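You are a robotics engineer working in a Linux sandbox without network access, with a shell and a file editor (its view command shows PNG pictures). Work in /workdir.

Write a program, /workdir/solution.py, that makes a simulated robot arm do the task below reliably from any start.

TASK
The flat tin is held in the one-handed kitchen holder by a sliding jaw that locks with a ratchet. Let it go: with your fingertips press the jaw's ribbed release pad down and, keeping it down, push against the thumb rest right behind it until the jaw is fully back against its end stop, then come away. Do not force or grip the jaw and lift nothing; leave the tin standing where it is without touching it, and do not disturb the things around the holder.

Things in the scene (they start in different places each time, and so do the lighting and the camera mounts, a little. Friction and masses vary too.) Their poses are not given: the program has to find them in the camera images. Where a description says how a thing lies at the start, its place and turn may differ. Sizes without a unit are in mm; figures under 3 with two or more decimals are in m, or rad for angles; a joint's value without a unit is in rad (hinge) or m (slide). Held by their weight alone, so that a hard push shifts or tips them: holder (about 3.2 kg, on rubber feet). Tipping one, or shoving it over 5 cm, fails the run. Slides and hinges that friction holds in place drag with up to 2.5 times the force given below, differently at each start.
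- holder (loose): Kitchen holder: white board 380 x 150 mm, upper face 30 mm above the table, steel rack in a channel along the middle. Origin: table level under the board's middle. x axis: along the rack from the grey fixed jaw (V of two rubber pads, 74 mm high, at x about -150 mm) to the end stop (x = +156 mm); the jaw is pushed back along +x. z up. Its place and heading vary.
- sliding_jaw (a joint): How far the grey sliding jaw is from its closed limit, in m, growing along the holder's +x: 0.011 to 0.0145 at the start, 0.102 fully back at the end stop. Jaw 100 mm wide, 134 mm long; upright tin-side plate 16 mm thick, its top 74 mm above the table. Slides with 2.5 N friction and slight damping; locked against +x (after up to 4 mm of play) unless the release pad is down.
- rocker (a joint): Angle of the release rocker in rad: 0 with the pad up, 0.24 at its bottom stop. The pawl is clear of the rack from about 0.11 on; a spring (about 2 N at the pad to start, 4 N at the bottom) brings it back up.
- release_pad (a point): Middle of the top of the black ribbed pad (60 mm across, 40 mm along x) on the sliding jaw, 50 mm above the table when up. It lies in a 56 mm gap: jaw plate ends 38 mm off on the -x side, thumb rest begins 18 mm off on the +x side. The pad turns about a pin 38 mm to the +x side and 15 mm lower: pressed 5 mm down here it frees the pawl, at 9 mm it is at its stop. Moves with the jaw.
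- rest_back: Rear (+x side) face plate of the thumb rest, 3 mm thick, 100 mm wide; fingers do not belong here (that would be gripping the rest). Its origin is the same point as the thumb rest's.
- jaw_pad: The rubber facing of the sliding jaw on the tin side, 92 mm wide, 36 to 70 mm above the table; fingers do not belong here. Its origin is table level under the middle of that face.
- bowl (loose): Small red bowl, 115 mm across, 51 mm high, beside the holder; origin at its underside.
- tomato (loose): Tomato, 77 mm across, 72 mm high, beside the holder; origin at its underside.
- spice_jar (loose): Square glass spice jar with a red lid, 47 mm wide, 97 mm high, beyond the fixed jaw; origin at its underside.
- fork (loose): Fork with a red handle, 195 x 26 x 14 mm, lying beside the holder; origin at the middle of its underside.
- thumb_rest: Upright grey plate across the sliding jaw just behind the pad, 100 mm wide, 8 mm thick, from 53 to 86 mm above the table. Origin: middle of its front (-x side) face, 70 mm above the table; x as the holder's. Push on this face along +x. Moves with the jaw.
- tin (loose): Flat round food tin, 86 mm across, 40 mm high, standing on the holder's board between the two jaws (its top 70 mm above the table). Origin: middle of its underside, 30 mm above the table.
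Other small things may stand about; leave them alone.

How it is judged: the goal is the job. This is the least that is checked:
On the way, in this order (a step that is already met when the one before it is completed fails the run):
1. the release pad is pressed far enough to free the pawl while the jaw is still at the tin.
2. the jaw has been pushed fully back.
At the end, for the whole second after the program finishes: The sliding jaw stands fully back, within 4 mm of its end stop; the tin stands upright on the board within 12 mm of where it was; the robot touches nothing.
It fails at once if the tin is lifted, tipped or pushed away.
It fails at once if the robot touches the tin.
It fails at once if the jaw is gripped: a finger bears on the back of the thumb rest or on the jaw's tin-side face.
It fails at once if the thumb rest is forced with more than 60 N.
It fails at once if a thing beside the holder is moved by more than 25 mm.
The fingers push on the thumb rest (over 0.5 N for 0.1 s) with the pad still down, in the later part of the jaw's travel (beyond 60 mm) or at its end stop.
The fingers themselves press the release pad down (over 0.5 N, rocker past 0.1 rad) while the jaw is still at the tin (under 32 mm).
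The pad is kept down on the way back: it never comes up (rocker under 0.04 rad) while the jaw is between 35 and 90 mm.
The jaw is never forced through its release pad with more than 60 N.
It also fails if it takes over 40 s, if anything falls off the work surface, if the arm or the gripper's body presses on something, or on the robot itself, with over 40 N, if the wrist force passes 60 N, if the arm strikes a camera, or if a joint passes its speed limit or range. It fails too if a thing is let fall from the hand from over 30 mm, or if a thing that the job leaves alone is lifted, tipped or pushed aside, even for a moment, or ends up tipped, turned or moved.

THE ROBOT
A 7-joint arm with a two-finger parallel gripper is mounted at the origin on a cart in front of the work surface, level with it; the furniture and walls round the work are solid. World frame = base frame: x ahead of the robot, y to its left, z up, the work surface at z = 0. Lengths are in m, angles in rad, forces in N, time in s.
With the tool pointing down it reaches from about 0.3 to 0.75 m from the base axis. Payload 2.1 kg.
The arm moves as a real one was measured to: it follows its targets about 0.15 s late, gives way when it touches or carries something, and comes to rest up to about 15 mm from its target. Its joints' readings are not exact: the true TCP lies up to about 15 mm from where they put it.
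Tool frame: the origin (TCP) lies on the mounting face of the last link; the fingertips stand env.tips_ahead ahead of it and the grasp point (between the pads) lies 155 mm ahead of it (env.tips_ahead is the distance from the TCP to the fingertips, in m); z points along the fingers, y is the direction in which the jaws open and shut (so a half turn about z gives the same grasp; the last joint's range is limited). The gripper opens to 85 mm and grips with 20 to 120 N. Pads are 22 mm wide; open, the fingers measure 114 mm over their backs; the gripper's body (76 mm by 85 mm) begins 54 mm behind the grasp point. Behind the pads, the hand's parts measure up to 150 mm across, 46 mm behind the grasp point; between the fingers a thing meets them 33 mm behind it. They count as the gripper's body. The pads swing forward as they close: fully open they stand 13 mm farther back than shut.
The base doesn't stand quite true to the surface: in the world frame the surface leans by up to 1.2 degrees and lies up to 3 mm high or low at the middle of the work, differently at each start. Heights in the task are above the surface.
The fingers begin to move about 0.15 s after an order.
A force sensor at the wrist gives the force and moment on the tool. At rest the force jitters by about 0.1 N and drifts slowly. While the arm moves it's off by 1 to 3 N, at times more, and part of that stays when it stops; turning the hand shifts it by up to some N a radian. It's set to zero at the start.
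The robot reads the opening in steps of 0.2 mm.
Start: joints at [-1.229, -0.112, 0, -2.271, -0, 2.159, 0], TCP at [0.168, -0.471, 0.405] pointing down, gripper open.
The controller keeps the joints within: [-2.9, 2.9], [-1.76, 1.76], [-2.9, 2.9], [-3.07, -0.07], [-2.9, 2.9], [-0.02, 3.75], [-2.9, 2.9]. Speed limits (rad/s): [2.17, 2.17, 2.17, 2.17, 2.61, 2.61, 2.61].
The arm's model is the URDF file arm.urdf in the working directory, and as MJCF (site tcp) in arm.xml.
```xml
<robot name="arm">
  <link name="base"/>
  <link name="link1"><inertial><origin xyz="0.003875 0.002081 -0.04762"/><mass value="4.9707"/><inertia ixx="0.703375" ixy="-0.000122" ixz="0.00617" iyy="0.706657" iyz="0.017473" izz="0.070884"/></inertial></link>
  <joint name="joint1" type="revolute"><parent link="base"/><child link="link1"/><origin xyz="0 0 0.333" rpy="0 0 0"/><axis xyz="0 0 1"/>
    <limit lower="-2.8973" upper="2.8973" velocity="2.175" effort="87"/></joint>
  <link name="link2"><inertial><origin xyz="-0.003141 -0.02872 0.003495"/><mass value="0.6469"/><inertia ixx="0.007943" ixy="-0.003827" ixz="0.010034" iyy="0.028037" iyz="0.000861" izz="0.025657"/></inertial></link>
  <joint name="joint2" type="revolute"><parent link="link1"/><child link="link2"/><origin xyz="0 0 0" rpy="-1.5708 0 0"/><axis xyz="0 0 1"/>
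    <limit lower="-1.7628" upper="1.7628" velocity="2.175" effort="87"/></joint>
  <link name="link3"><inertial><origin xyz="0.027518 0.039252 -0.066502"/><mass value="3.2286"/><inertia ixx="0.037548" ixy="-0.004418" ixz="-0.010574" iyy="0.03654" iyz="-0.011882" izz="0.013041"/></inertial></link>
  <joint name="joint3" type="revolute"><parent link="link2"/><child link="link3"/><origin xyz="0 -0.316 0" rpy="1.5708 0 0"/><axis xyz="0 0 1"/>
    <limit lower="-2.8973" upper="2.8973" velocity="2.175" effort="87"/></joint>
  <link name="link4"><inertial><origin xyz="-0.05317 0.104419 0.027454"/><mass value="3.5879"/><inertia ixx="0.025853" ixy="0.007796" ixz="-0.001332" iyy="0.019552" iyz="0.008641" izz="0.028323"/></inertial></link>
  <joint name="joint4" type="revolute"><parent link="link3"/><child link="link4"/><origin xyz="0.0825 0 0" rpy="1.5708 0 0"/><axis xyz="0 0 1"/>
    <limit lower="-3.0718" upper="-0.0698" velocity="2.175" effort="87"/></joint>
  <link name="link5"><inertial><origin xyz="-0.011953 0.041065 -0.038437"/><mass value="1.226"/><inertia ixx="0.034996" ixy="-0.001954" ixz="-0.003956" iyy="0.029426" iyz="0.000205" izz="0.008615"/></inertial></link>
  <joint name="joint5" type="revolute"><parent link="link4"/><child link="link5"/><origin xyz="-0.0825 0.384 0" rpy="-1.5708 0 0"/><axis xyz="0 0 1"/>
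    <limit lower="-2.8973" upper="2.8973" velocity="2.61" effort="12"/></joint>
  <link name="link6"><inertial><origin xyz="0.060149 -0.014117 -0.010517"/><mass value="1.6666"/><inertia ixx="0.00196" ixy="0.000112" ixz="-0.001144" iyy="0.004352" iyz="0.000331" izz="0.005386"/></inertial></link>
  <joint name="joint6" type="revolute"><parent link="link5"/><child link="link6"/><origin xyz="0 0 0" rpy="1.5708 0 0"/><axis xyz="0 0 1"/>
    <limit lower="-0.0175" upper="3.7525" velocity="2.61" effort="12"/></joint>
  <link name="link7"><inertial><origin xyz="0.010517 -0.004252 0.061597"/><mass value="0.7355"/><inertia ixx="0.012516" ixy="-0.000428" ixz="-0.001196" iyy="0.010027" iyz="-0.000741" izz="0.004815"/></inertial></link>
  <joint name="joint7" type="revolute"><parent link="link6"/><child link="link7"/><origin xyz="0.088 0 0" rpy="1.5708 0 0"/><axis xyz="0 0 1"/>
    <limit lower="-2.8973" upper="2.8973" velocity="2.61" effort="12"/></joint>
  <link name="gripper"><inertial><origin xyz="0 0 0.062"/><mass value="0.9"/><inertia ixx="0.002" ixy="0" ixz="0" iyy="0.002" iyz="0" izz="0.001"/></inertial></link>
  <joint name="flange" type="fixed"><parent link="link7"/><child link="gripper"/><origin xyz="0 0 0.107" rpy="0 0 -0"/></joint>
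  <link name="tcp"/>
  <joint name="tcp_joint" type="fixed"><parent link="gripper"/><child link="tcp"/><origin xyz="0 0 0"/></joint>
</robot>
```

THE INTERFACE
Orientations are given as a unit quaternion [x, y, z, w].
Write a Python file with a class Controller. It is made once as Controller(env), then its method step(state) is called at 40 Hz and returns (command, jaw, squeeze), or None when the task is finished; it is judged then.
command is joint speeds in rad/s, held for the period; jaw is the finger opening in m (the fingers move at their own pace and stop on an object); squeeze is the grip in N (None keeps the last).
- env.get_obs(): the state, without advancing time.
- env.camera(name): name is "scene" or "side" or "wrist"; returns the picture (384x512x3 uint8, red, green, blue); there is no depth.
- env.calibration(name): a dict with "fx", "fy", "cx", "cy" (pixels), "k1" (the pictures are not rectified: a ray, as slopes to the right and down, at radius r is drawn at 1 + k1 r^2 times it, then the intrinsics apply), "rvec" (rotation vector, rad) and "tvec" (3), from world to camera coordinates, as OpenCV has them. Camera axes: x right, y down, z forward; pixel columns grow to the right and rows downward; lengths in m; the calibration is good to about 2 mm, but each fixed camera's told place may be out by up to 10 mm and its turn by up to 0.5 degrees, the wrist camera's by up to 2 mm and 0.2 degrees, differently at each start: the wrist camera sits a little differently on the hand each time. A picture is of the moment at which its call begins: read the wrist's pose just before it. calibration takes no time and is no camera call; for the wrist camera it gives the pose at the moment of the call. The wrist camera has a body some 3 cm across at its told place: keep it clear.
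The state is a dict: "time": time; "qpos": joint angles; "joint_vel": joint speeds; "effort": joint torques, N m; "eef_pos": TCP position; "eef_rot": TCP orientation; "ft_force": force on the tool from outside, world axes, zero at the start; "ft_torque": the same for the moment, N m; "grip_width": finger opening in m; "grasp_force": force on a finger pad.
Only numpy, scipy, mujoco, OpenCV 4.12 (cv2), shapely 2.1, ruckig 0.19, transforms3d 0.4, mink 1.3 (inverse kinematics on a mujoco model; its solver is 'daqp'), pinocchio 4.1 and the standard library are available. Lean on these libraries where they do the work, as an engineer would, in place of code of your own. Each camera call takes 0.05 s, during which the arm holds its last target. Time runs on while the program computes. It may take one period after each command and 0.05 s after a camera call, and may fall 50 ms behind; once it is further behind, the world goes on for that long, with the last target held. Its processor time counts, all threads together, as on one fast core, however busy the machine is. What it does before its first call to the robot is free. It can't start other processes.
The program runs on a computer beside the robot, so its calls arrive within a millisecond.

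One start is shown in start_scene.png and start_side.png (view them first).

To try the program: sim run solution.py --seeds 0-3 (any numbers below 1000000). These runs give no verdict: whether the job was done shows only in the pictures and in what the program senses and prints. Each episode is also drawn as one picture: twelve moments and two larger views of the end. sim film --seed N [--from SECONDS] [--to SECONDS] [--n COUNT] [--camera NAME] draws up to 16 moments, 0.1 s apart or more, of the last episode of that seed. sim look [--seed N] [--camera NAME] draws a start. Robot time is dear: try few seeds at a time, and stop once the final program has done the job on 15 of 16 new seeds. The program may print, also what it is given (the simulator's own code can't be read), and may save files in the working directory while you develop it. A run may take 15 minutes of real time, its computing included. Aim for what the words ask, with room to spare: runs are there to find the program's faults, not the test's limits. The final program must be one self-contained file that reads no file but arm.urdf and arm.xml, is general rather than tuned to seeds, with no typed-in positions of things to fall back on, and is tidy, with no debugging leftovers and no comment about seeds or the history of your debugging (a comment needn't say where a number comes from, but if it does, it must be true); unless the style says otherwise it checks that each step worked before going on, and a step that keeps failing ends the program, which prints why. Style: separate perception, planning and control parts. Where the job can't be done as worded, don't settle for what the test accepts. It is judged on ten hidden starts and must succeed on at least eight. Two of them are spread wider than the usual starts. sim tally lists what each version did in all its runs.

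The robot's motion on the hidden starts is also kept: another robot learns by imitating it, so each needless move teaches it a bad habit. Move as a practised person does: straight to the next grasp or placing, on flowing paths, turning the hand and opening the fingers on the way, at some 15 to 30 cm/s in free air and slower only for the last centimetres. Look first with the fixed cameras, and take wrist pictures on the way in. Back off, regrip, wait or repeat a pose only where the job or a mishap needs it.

View /workdir/start_scene.png

View /workdir/start_side.png

```bash
cd /workdir; ls -la; cat arm.xml; sim --help; nproc
```

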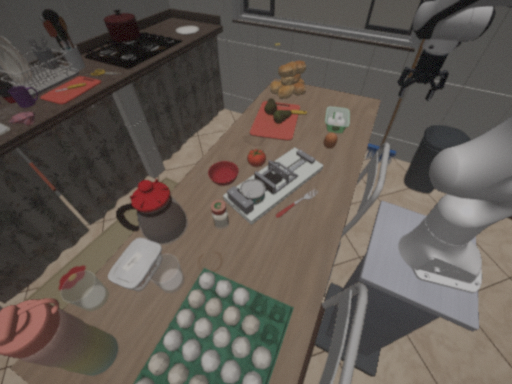

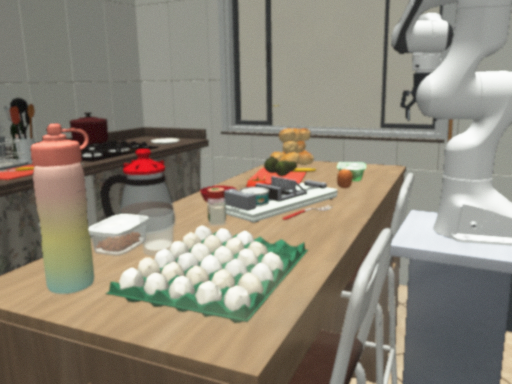

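```text
total 608
drwxr-xr-x  3 agent agent   4096 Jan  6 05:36 .
drwxr-xr-x 23 root  root    4096 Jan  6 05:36 ..
-rw-r--r--  1 agent agent   3558 Jan  1  1970 arm.urdf
-rw-r--r--  1 agent agent   2530 Jan  1  1970 arm.xml
drwxr-xr-x  2 agent agent   4096 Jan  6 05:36 pics
-rw-r--r--  1 agent agent 300538 Jan  1  1970 start_scene.png
-rw-r--r--  1 agent agent 295276 Jan  1  1970 start_side.png
<mujoco model="arm">
  <compiler angle="radian" eulerseq="XYZ"/>
  <worldbody>
    <body name="link1" pos="0 0 0.333" euler="0 0 0">
      <joint name="joint1" axis="0 0 1" range="-2.8973 2.8973" armature="0.135"/>
      <inertial pos="0.003875 0.002081 -0.04762" mass="4.9707" fullinertia="0.703375 0.706657 0.070884 -0.000122 0.00617 0.017473"/>
      <body name="link2" pos="0 0 0" euler="-1.5708 0 0">
        <joint name="joint2" axis="0 0 1" range="-1.7628 1.7628" armature="0.271"/>
        <inertial pos="-0.003141 -0.02872 0.003495" mass="0.6469" fullinertia="0.007943 0.028037 0.025657 -0.003827 0.010034 0.000861"/>
        <body name="link3" pos="0 -0.316 0" euler="1.5708 0 0">
          <joint name="joint3" axis="0 0 1" range="-2.8973 2.8973" armature="0.0984"/>
          <inertial pos="0.027518 0.039252 -0.066502" mass="3.2286" fullinertia="0.037548 0.03654 0.013041 -0.004418 -0.010574 -0.011882"/>
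          <body name="link4" pos="0.0825 0 0" euler="1.5708 0 0">
            <joint name="joint4" axis="0 0 1" range="-3.0718 -0.0698" armature="0.0771"/>
            <inertial pos="-0.05317 0.104419 0.027454" mass="3.5879" fullinertia="0.025853 0.019552 0.028323 0.007796 -0.001332 0.008641"/>
            <body name="link5" pos="-0.0825 0.384 0" euler="-1.5708 0 0">
              <joint name="joint5" axis="0 0 1" range="-2.8973 2.8973" armature="0.0378"/>
              <inertial pos="-0.011953 0.041065 -0.038437" mass="1.226" fullinertia="0.034996 0.029426 0.008615 -0.001954 -0.003956 0.000205"/>
              <body name="link6" pos="0 0 0" euler="1.5708 0 0">
                <joint name="joint6" axis="0 0 1" range="-0.0175 3.7525" armature="0.0402"/>
                <inertial pos="0.060149 -0.014117 -0.010517" mass="1.6666" fullinertia="0.00196 0.004352 0.005386 0.000112 -0.001144 0.000331"/>
                <body name="link7" pos="0.088 0 0" euler="1.5708 0 0">
                  <joint name="joint7" axis="0 0 1" range="-2.8973 2.8973" armature="0.0228"/>
                  <inertial pos="0.010517 -0.004252 0.061597" mass="0.7355" fullinertia="0.012516 0.010027 0.004815 -0.000428 -0.001196 -0.000741"/>
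                  <body name="gripper" pos="0 0 0.107" euler="0 0 -0">
                    <inertial pos="0 0 0.062" mass="0.9" diaginertia="0.002 0.002 0.001"/>
                    <site name="tcp" pos="0 0 0"/>
                  </body>
                </body>
              </body>
            </body>
          </body>
        </body>
      </body>
    </body>
  </worldbody>
</mujoco>usage: sim [-h] {run,look,film,tally} ...

positional arguments:
  {run,look,film,tally}

options:
  -h, --help            show this help message and exit
4
```

```bash
cd /workdir; sim run --help; sim look --help; sim film --help; ls pics; python -c "import matplotlib; print(matplotlib.__version__)"; python --version
mkdir -p data; cat > dump.py <<'E'
import numpy as np, pickle, time, os
class Controller:
    def __init__(s, env):
        s.env=env
    def step(s, st):
        e=s.env
        d={n:(e.calibration(n),e.camera(n)) for n in ('scene','side','wrist')}
        d['st']=st
        k=len(os.listdir('data'))
        pickle.dump(d,open('data/start_%d.pkl'%time.time_ns(),'wb'))
        print(e.tips_ahead, st, {n:d[n][0] for n in ('scene','side','wrist')}, [a for a in dir(e) if not a.startswith('_')])
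        return None
E
time sim run dump.py --seeds 0-0
```

```text
usage: sim run [-h] [--seeds SEEDS] [--film] program

positional arguments:
  program

options:
  -h, --help     show this help message and exit
  --seeds SEEDS
  --film
usage: sim look [-h] [--seed SEED] [--camera CAMERA]

options:
  -h, --help       show this help message and exit
  --seed SEED
  --camera CAMERA
usage: sim film [-h] [--seed SEED] [--from START] [--to STOP] [--n N]
                [--camera CAMERA]

options:
  -h, --help       show this help message and exit
  --seed SEED
  --from START
  --to STOP
  --n N
  --camera CAMERA
Python 3.13.15
seed 0: ran (1.45 s)
  peaks (forces smoothed over 0.04 s; joint_speed as a share of its limit): {'wrist_N': 0.04, 'joint_speed': 0.0}
  printed:
    0.1734 {'time': 0.0, 'qpos': array([-1.22901375e+00, -1.09714677e-01,  2.61985975e-05, -2.27049639e+00,
           -2.04287106e-07,  2.15923106e+00,  2.59418421e-05]), 'joint_vel': array([-0.00133319, -0.00044347, -0.00078532, -0.00057234,  0.00019   ,
            0.00153248,  0.00039252]), 'effort': array([ -0.09724841, -26.31323796,  -0.21633865,  22.70899702,
             0.58006244,   2.51456086,  -0.05314124]), 'eef_pos': array([ 0.16766998, -0.47128289,  0.4039123 ]), 'eef_rot': array([ 8.17057674e-01, -5.76555423e-01, -6.34373532e-04, -4.45760708e-04]), 'ft_force': array([0., 0., 0.]), 'ft_torque': array([-0.00186037, -0.00120336, -0.00279829]), 'grasp_force': 0.0, 'grip_width': 0.085462} {'scene': {'fx': 254.7926057511187, 'fy': 254.7926057511187, 'cx': 258.6378516562927, 'cy': 189.18655715140386, 'k1': -0.0133149331250204, 'rvec': array([ 0.62296788, -2.73555845,  0.97625646]), 'tvec': array([0.48395158, 0.18853505, 0.76207662])}, 'side': {'fx': 461.32385969267057, 'fy': 461.32385969267057, 'cx': 256.7504293155764, 'cy': 182.84311637673702, 'k1': 0.001565061728390591, 'rvec': array([ 0.51531159, -2.1773683 ,  1.73340266]), 'tvec': array([0.49515112, 0.10161435, 1.14647785])}, 'wrist': {'fx':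 391.12060533268397, 'fy': 391.12060533268397, 'cx': 257.50407273602326, 'cy': 194.15632024967138, 'k1': -0.1384440832755879, 'rvec': array([-2.79811848, -0.48359739, -0.07558172]), 'tvec': array([-0.00093764, -0.51515341,  0.22736529])}} ['MotionError', 'calibration', 'camera', 'get_obs', 'tips_ahead']
1 run
Traceback (most recent call last):
  File "<string>", line 1, in <module>
    import matplotlib; print(matplotlib.__version__)
    ^^^^^^^^^^^^^^^^^
ModuleNotFoundError: No module named 'matplotlib'

real	0m6.648s
user	0m0.027s
sys	0m0.004s
```

```bash
cd /workdir; ls data pics; sim run dump.py --seeds 1-11 | grep -v '^ ' ; ls data; cat > mont.py <<'E'
import pickle,glob,cv2,numpy as np
from scipy.spatial.transform import Rotation as R
np.set_printoptions(precision=4,suppress=True)
fs=sorted(glob.glob('data/start*'))
ds=[pickle.load(open(f,'rb')) for f in fs]
for n in ('scene','side','wrist'):
    ims=[d[n][1][:,:,::-1] for d in ds]
    cv2.imwrite('m_%s.png'%n,np.vstack([np.hstack(ims[i:i+4]) for i in range(0,12,4)]))
    for d in ds[:6]:
        c=d[n][0];Rm=R.from_rotvec(c['rvec']).as_matrix();p=-Rm.T@c['tvec']
        if n=='wrist':
            Rt=R.from_quat(d['st']['eef_rot']).as_matrix()
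            print(n,Rt.T@(p-d['st']['eef_pos']),(Rt.T@Rm.T).ravel(),c['fx'],c['k1'])
        else: print(n,p,Rm[2],c['fx'],c['k1'])
E
python mont.py
```

```text
data:
start_1799214327447315565.pkl

pics:
seed 1: ran (1.45 s)
seed 2: ran (1.45 s)
seed 3: ran (1.45 s)
seed 4: ran (1.45 s)
seed 5: ran (1.45 s)
seed 6: ran (1.45 s)
seed 7: ran (1.45 s)
seed 8: ran (1.45 s)
seed 9: ran (1.45 s)
seed 10: ran (1.45 s)
seed 11: ran (1.45 s)
11 run
start_1799214327447315565.pkl
start_1799214767578887262.pkl
start_1799214767682279076.pkl
start_1799214767736078396.pkl
start_1799214767748968755.pkl
start_1799214772279022555.pkl
start_1799214772287293368.pkl
start_1799214772715148625.pkl
start_1799214773130232394.pkl
start_1799214776442674030.pkl
start_1799214776688424836.pkl
start_1799214776833546022.pkl
scene [0.2727 0.5117 0.7172] [ 0.2935 -0.5652 -0.771 ] 254.7926057511187 -0.0133149331250204
scene [0.2631 0.531  0.7134] [ 0.3283 -0.555  -0.7643] 254.7926057511187 -0.0133149331250204
scene [0.264  0.5126 0.7188] [ 0.3142 -0.549  -0.7745] 254.7926057511187 -0.0133149331250204
scene [0.3021 0.54   0.7115] [ 0.3141 -0.5548 -0.7705] 254.7926057511187 -0.0133149331250204
scene [0.2915 0.548  0.7373] [ 0.2948 -0.568  -0.7684] 254.7926057511187 -0.0133149331250204
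scene [0.2796 0.5379 0.7177] [ 0.3419 -0.5663 -0.75  ] 254.7926057511187 -0.0133149331250204
side [-0.0715  1.198   0.36  ] [ 0.4532 -0.8639 -0.2199] 461.32385969267057 0.001565061728390591
side [-0.0792  1.2012  0.3533] [ 0.47   -0.8562 -0.2147] 461.32385969267057 0.001565061728390591
side [-0.0491  1.1988  0.3771] [ 0.4618 -0.8575 -0.2269] 461.32385969267057 0.001565061728390591
side [-0.0478  1.2069  0.3765] [ 0.4294 -0.8717 -0.2361] 461.32385969267057 0.001565061728390591
side [-0.0598  1.2077  0.3753] [ 0.4549 -0.8635 -0.2177] 461.32385969267057 0.001565061728390591
side [-0.044   1.1905  0.3741] [ 0.4468 -0.8621 -0.239 ] 461.32385969267057 0.001565061728390591
wrist [-0.0773 -0.0009  0.0322] [-0.0006  0.9532  0.3024 -1.     -0.0004 -0.0009 -0.0008 -0.3024  0.9532] 391.12060533268397 -0.1384440832755879
wrist [-0.0773 -0.0009  0.0322] [-0.0006  0.9532  0.3023 -1.     -0.0004 -0.0009 -0.0007 -0.3023  0.9532] 391.12060533268397 -0.1384440832755879
wrist [-0.0773 -0.0009  0.0322] [-0.0006  0.9532  0.3023 -1.     -0.0003 -0.0009 -0.0008 -0.3023  0.9532] 391.12060533268397 -0.1384440832755879
wrist [-0.0773 -0.0009  0.0322] [-0.0006  0.9532  0.3024 -1.     -0.0003 -0.0009 -0.0008 -0.3024  0.9532] 391.12060533268397 -0.1384440832755879
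wrist [-0.0773 -0.0009  0.0322] [-0.0006  0.9532  0.3023 -1.     -0.0003 -0.0009 -0.0008 -0.3023  0.9532] 391.12060533268397 -0.1384440832755879
wrist [-0.0773 -0.0009  0.0322] [-0.0006  0.9532  0.3024 -1.     -0.0003 -0.0009 -0.0008 -0.3024  0.9532] 391.12060533268397 -0.1384440832755879
```

View /workdir/m_scene.png

View /workdir/m_side.png

View /workdir/m_wrist.png

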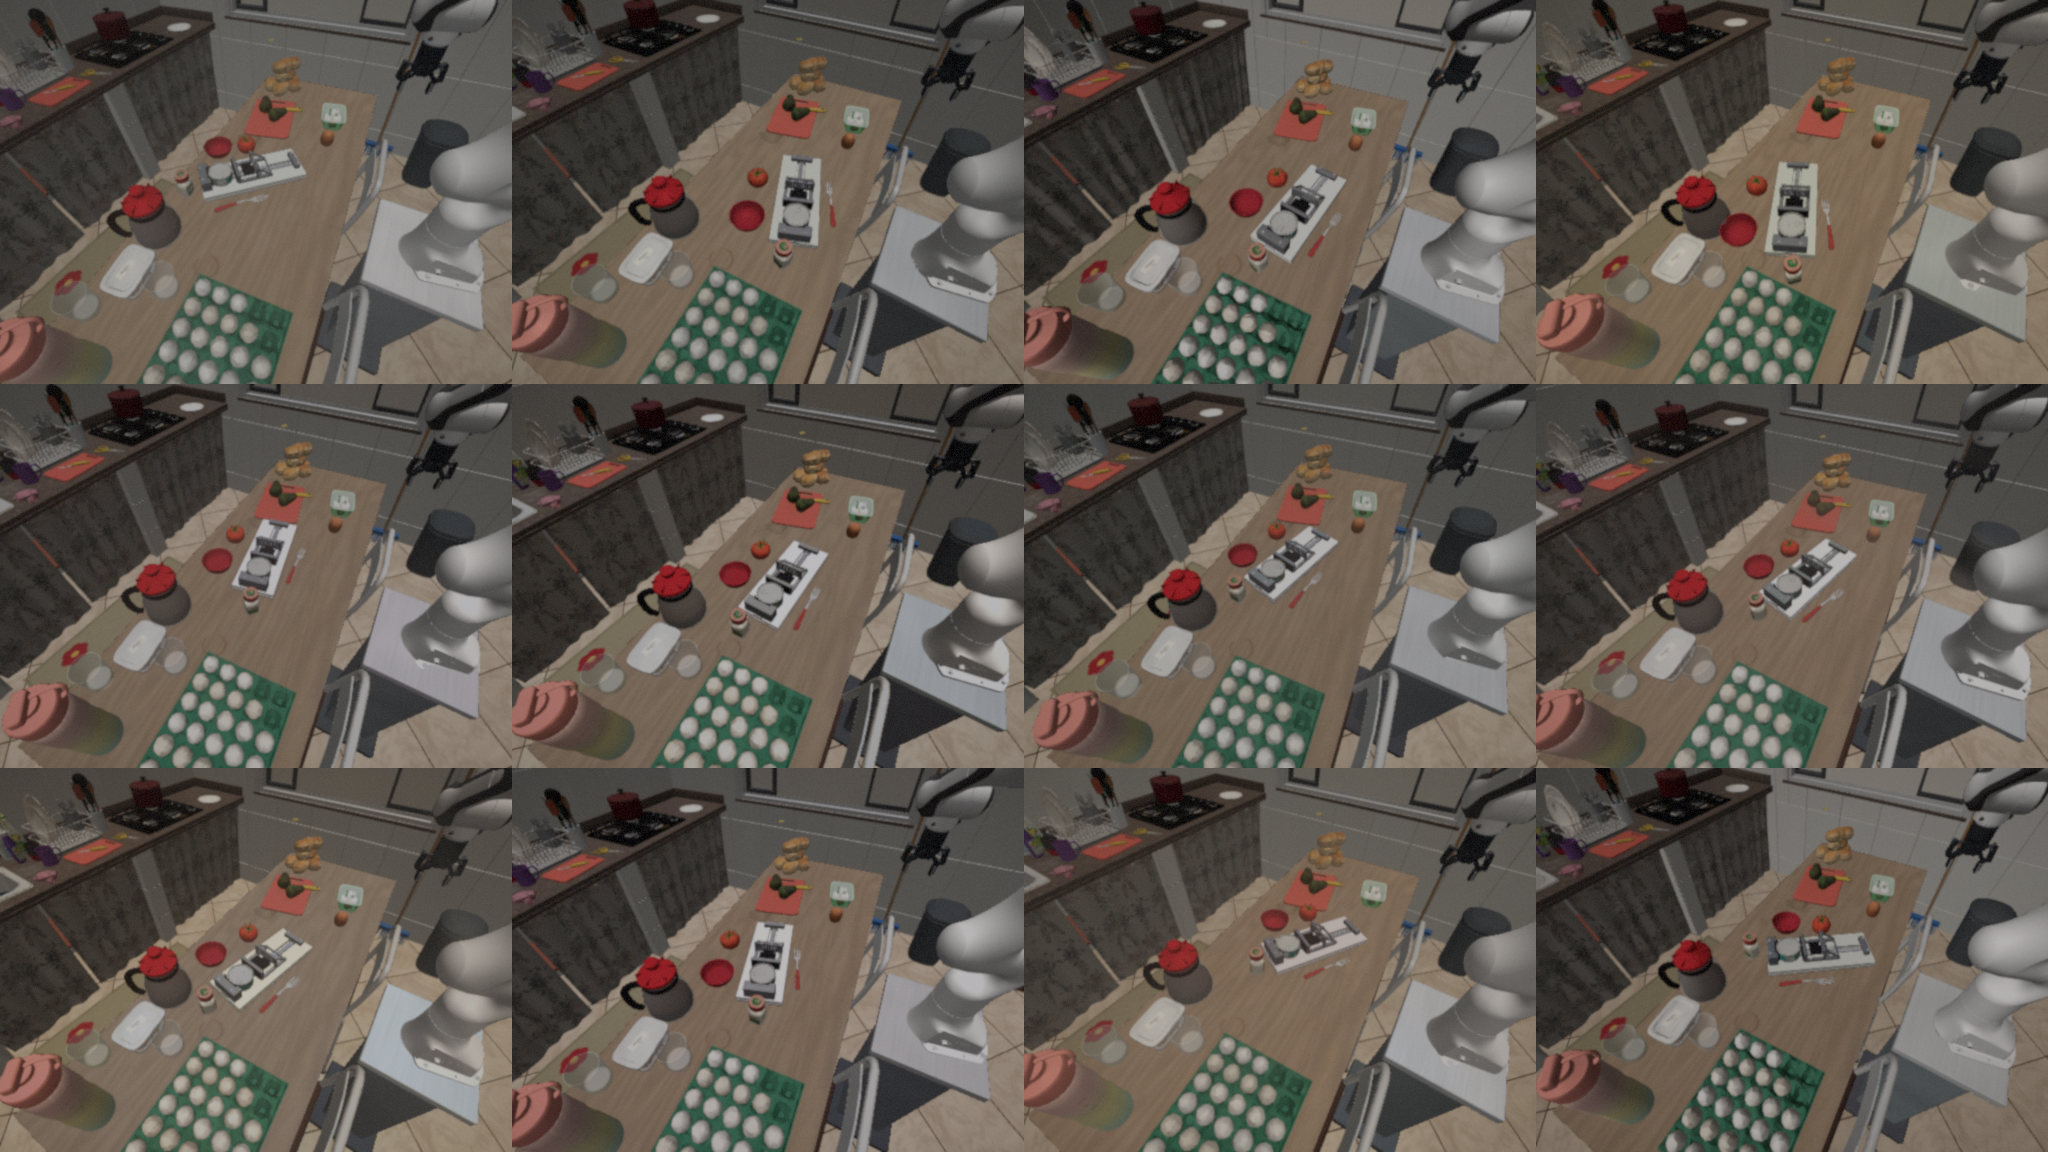

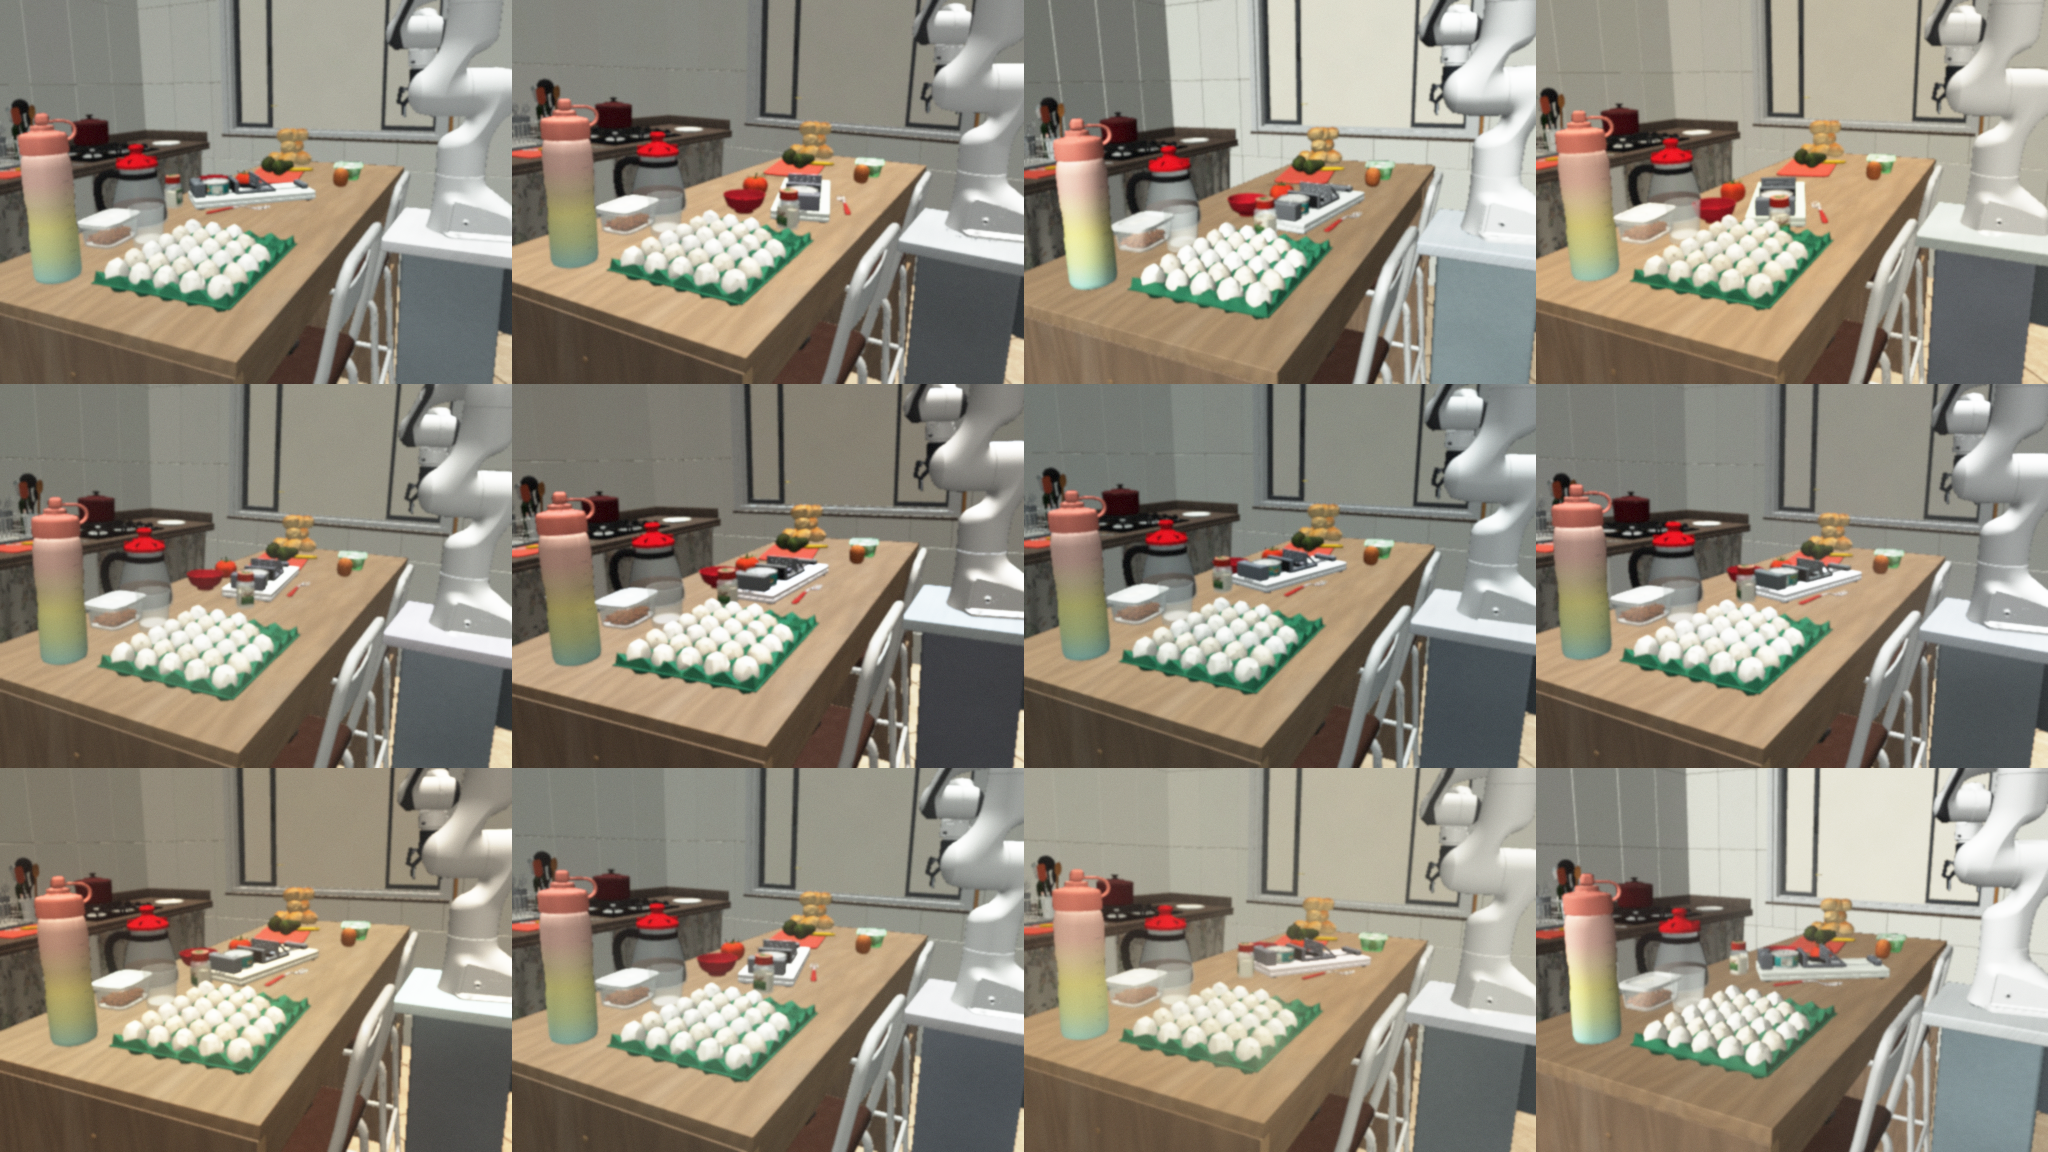

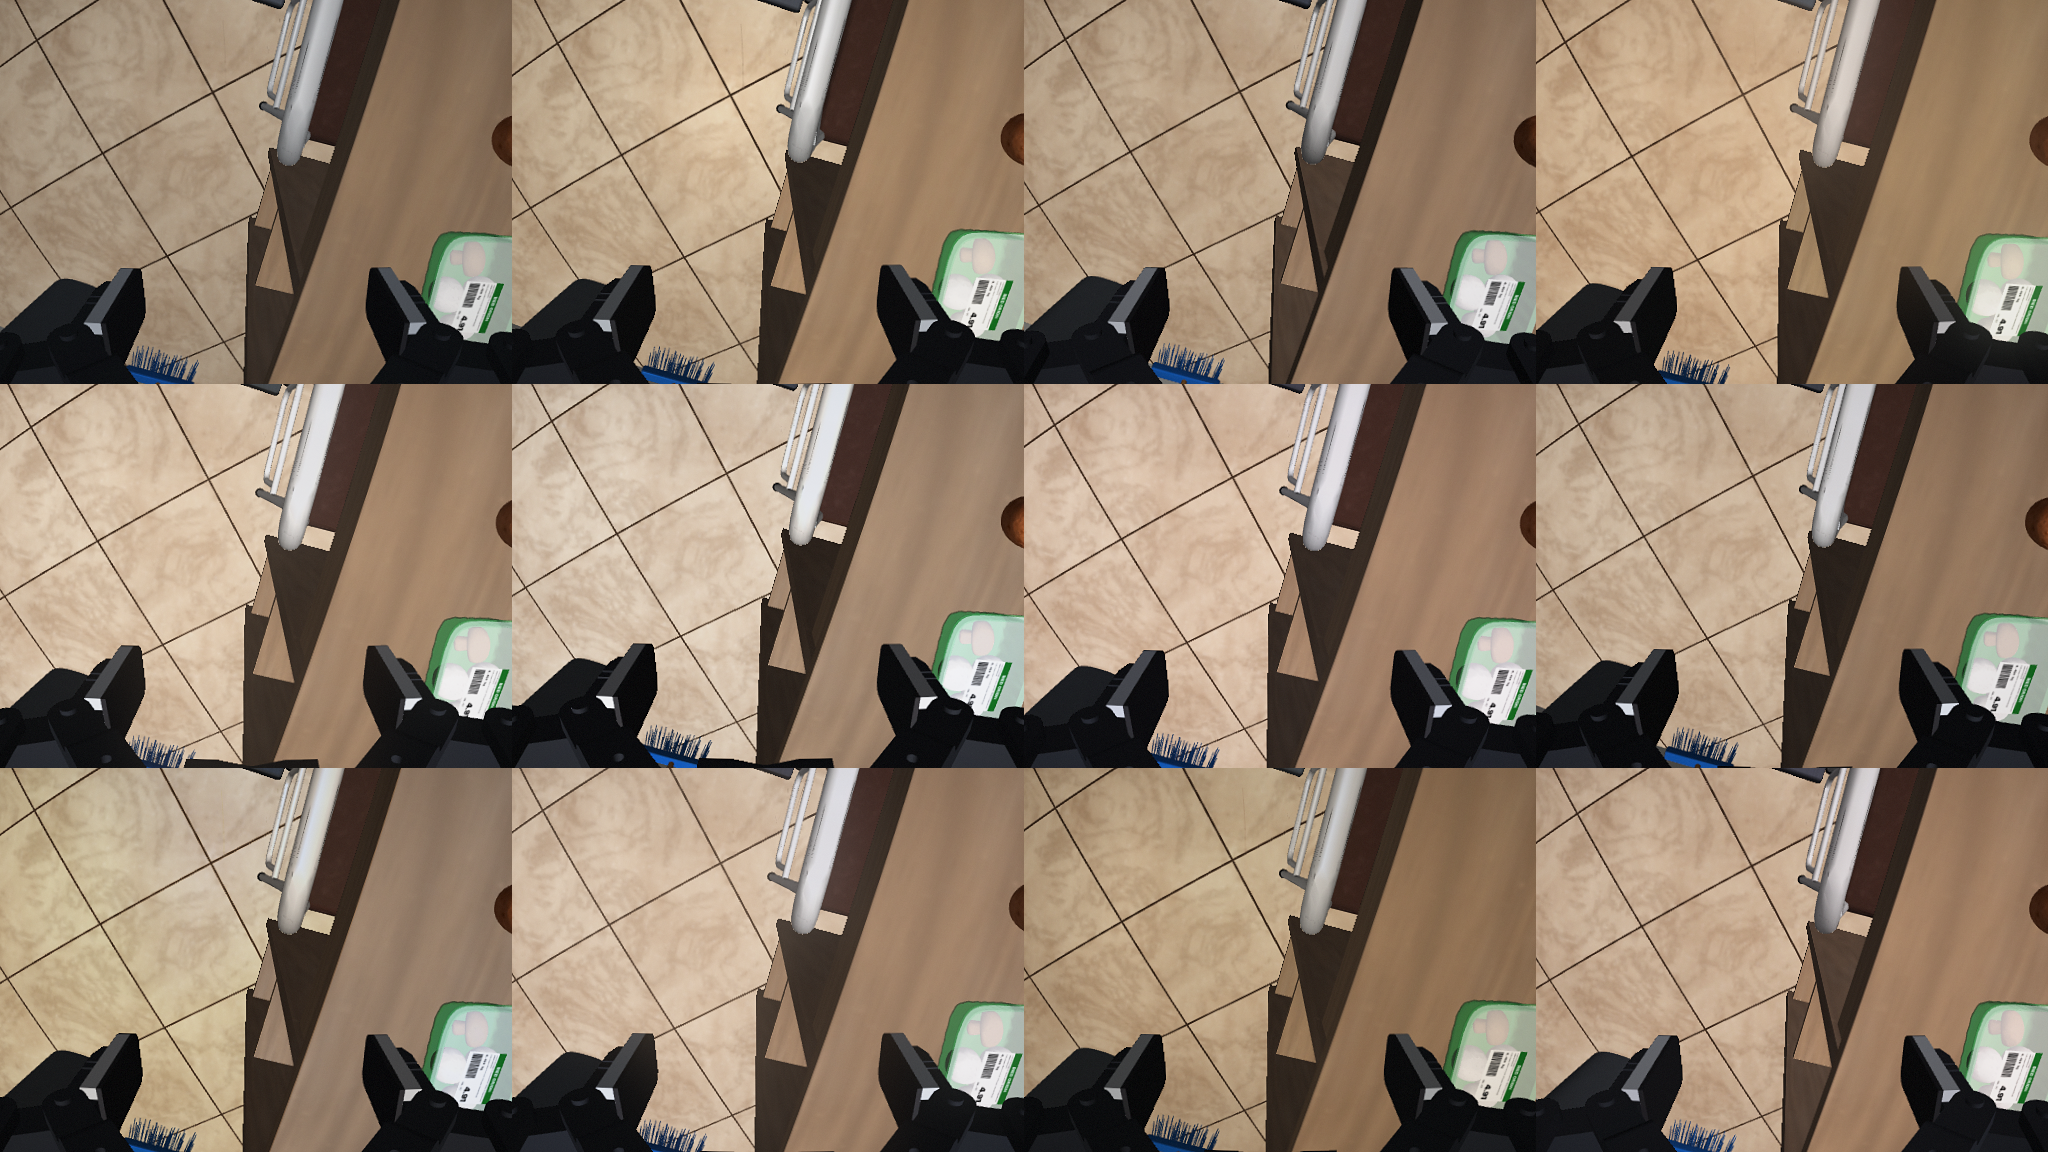

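```bash
cd /workdir; cat > per.py <<'E'
import cv2, numpy as np
from scipy.spatial.transform import Rotation
class View:
    def __init__(s, cal, img):
        s.img=img; s.R=Rotation.from_rotvec(np.array(cal['rvec'])).as_matrix(); s.t=np.array(cal['tvec'])
        s.f=np.array([cal['fx'],cal['fy']]); s.c=np.array([cal['cx'],cal['cy']]); s.k1=cal['k1']; s.pos=-s.R.T@s.t
    def project(s,P):
        c=P@s.R.T+s.t; r=c[...,:2]/np.maximum(c[...,2:],1e-3)
        r2=np.minimum((r*r).sum(-1,keepdims=True),1.5)
        return r*(1+s.k1*r2)*s.f+s.c
    def sample(s,P):
        uv=s.project(P).astype(np.float32)
        return cv2.remap(s.img,uv,None,cv2.INTER_LINEAR)
def coarse(v, dbg=False):
    res=0.005
    xs=np.arange(0.0,1.05,res); ys=np.arange(-0.7,0.6,res)
    X,Y=np.meshgrid(xs,ys); top=v.sample(np.dstack([X,Y,np.full_like(X,0.03)]))
    f=top.astype(np.float32)
    w=np.clip(2*f.min(2)-f.max(2),0,None)
    n=44; g=np.arange(-n,n+1)*res; U,V=np.meshgrid(g,g)
    best=(-1,)
    for a in np.radians(np.arange(0,180,3)):
        u=abs(U*np.cos(a)+V*np.sin(a)); vv=abs(-U*np.sin(a)+V*np.cos(a))
        d=np.maximum(u-0.19,vv-0.075)
        rim=(d<0)&(d>-0.02); out=(d>0.005)&(d<0.03)
        T=(rim/rim.sum()-out/out.sum()).astype(np.float32)
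        r=cv2.matchTemplate(w,T,cv2.TM_CCORR)
        _,m,_,l=cv2.minMaxLoc(r)
        if m>best[0]: best=(m,xs[l[0]+n],ys[l[1]+n],a)
    m,x,y,a=best
    def strip(sg):
        u,vv=np.meshgrid(sg*np.linspace(0.08,0.14,8),[-0.04,-0.03,0.03,0.04])
        P=np.dstack([x+u*np.cos(a)-vv*np.sin(a),y+u*np.sin(a)+vv*np.cos(a),np.full_like(u,0.03)])
        return v.sample(P).mean()
    s1,s2=strip(1),strip(-1)
    if s1<s2: a-=np.pi
    if dbg: return (x,y,a),m,s1,s2,top,w
    return x,y,a
E
cat > t1.py <<'E'
from per import *
import pickle,glob,time
ims=[]
for f in sorted(glob.glob('data/start*')):
    d=pickle.load(open(f,'rb')); v=View(*d['scene']); t=time.process_time()
    (x,y,a),m,s1,s2,top,w=coarse(v,True); print(round(x,3),round(y,3),round(np.degrees(a)),m,s1,s2,time.process_time()-t)
    top=cv2.resize(top[:,:,::-1],None,fx=2,fy=2)
    c=np.array([[1,1],[1,-1],[-1,-1],[-1,1]])*[.19,.075]@np.array([[np.cos(a),np.sin(a)],[-np.sin(a),np.cos(a)]])+[x,y+.7]
    cv2.polylines(top,[(c/0.0025).astype(np.int32)],True,(0,255,0)); cv2.line(top,*[tuple(map(int,k/0.0025)) for k in c[:2]],(0,0,255))
    ims.append(top)
cv2.imwrite('o.png',np.vstack([np.hstack(ims[i:i+4]) for i in range(0,12,4)]))
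E
python t1.py
```

View /workdir/o.png

```text
0.6 -0.06 -138 63.15050506591797 132.125 165.79166666666666 0.05514624499999998
0.465 0.005 -69 78.39633178710938 117.42708333333333 163.125 0.05154382999999996
0.455 0.055 -96 83.05182647705078 110.34375 164.02083333333334 0.05155518899999989
0.555 0.1 -63 75.88761138916016 119.91666666666667 162.40625 0.05101823900000002
0.585 -0.085 -78 93.80415344238281 124.89583333333333 174.40625 0.050591249000000005
0.535 0.01 -93 89.80686950683594 115.83333333333333 185.3125 0.051210519999999926
0.585 -0.06 -105 79.06259155273438 116.1875 167.375 0.05097695899999999
0.525 -0.035 -102 82.93267822265625 130.61458333333334 180.44791666666666 0.05115720900000009
0.56 0.015 -102 59.30912780761719 133.72916666666666 182.125 0.05154019899999995
0.56 -0.01 -72 94.86116027832031 124.38541666666667 182.72916666666666 0.05156837000000003
0.51 -0.105 -123 60.316505432128906 133.05208333333334 169.83333333333334 0.04924230600000001
0.49 -0.03 -141 62.2300910949707 130.45833333333334 153.05208333333334 0.04957271600000013
```

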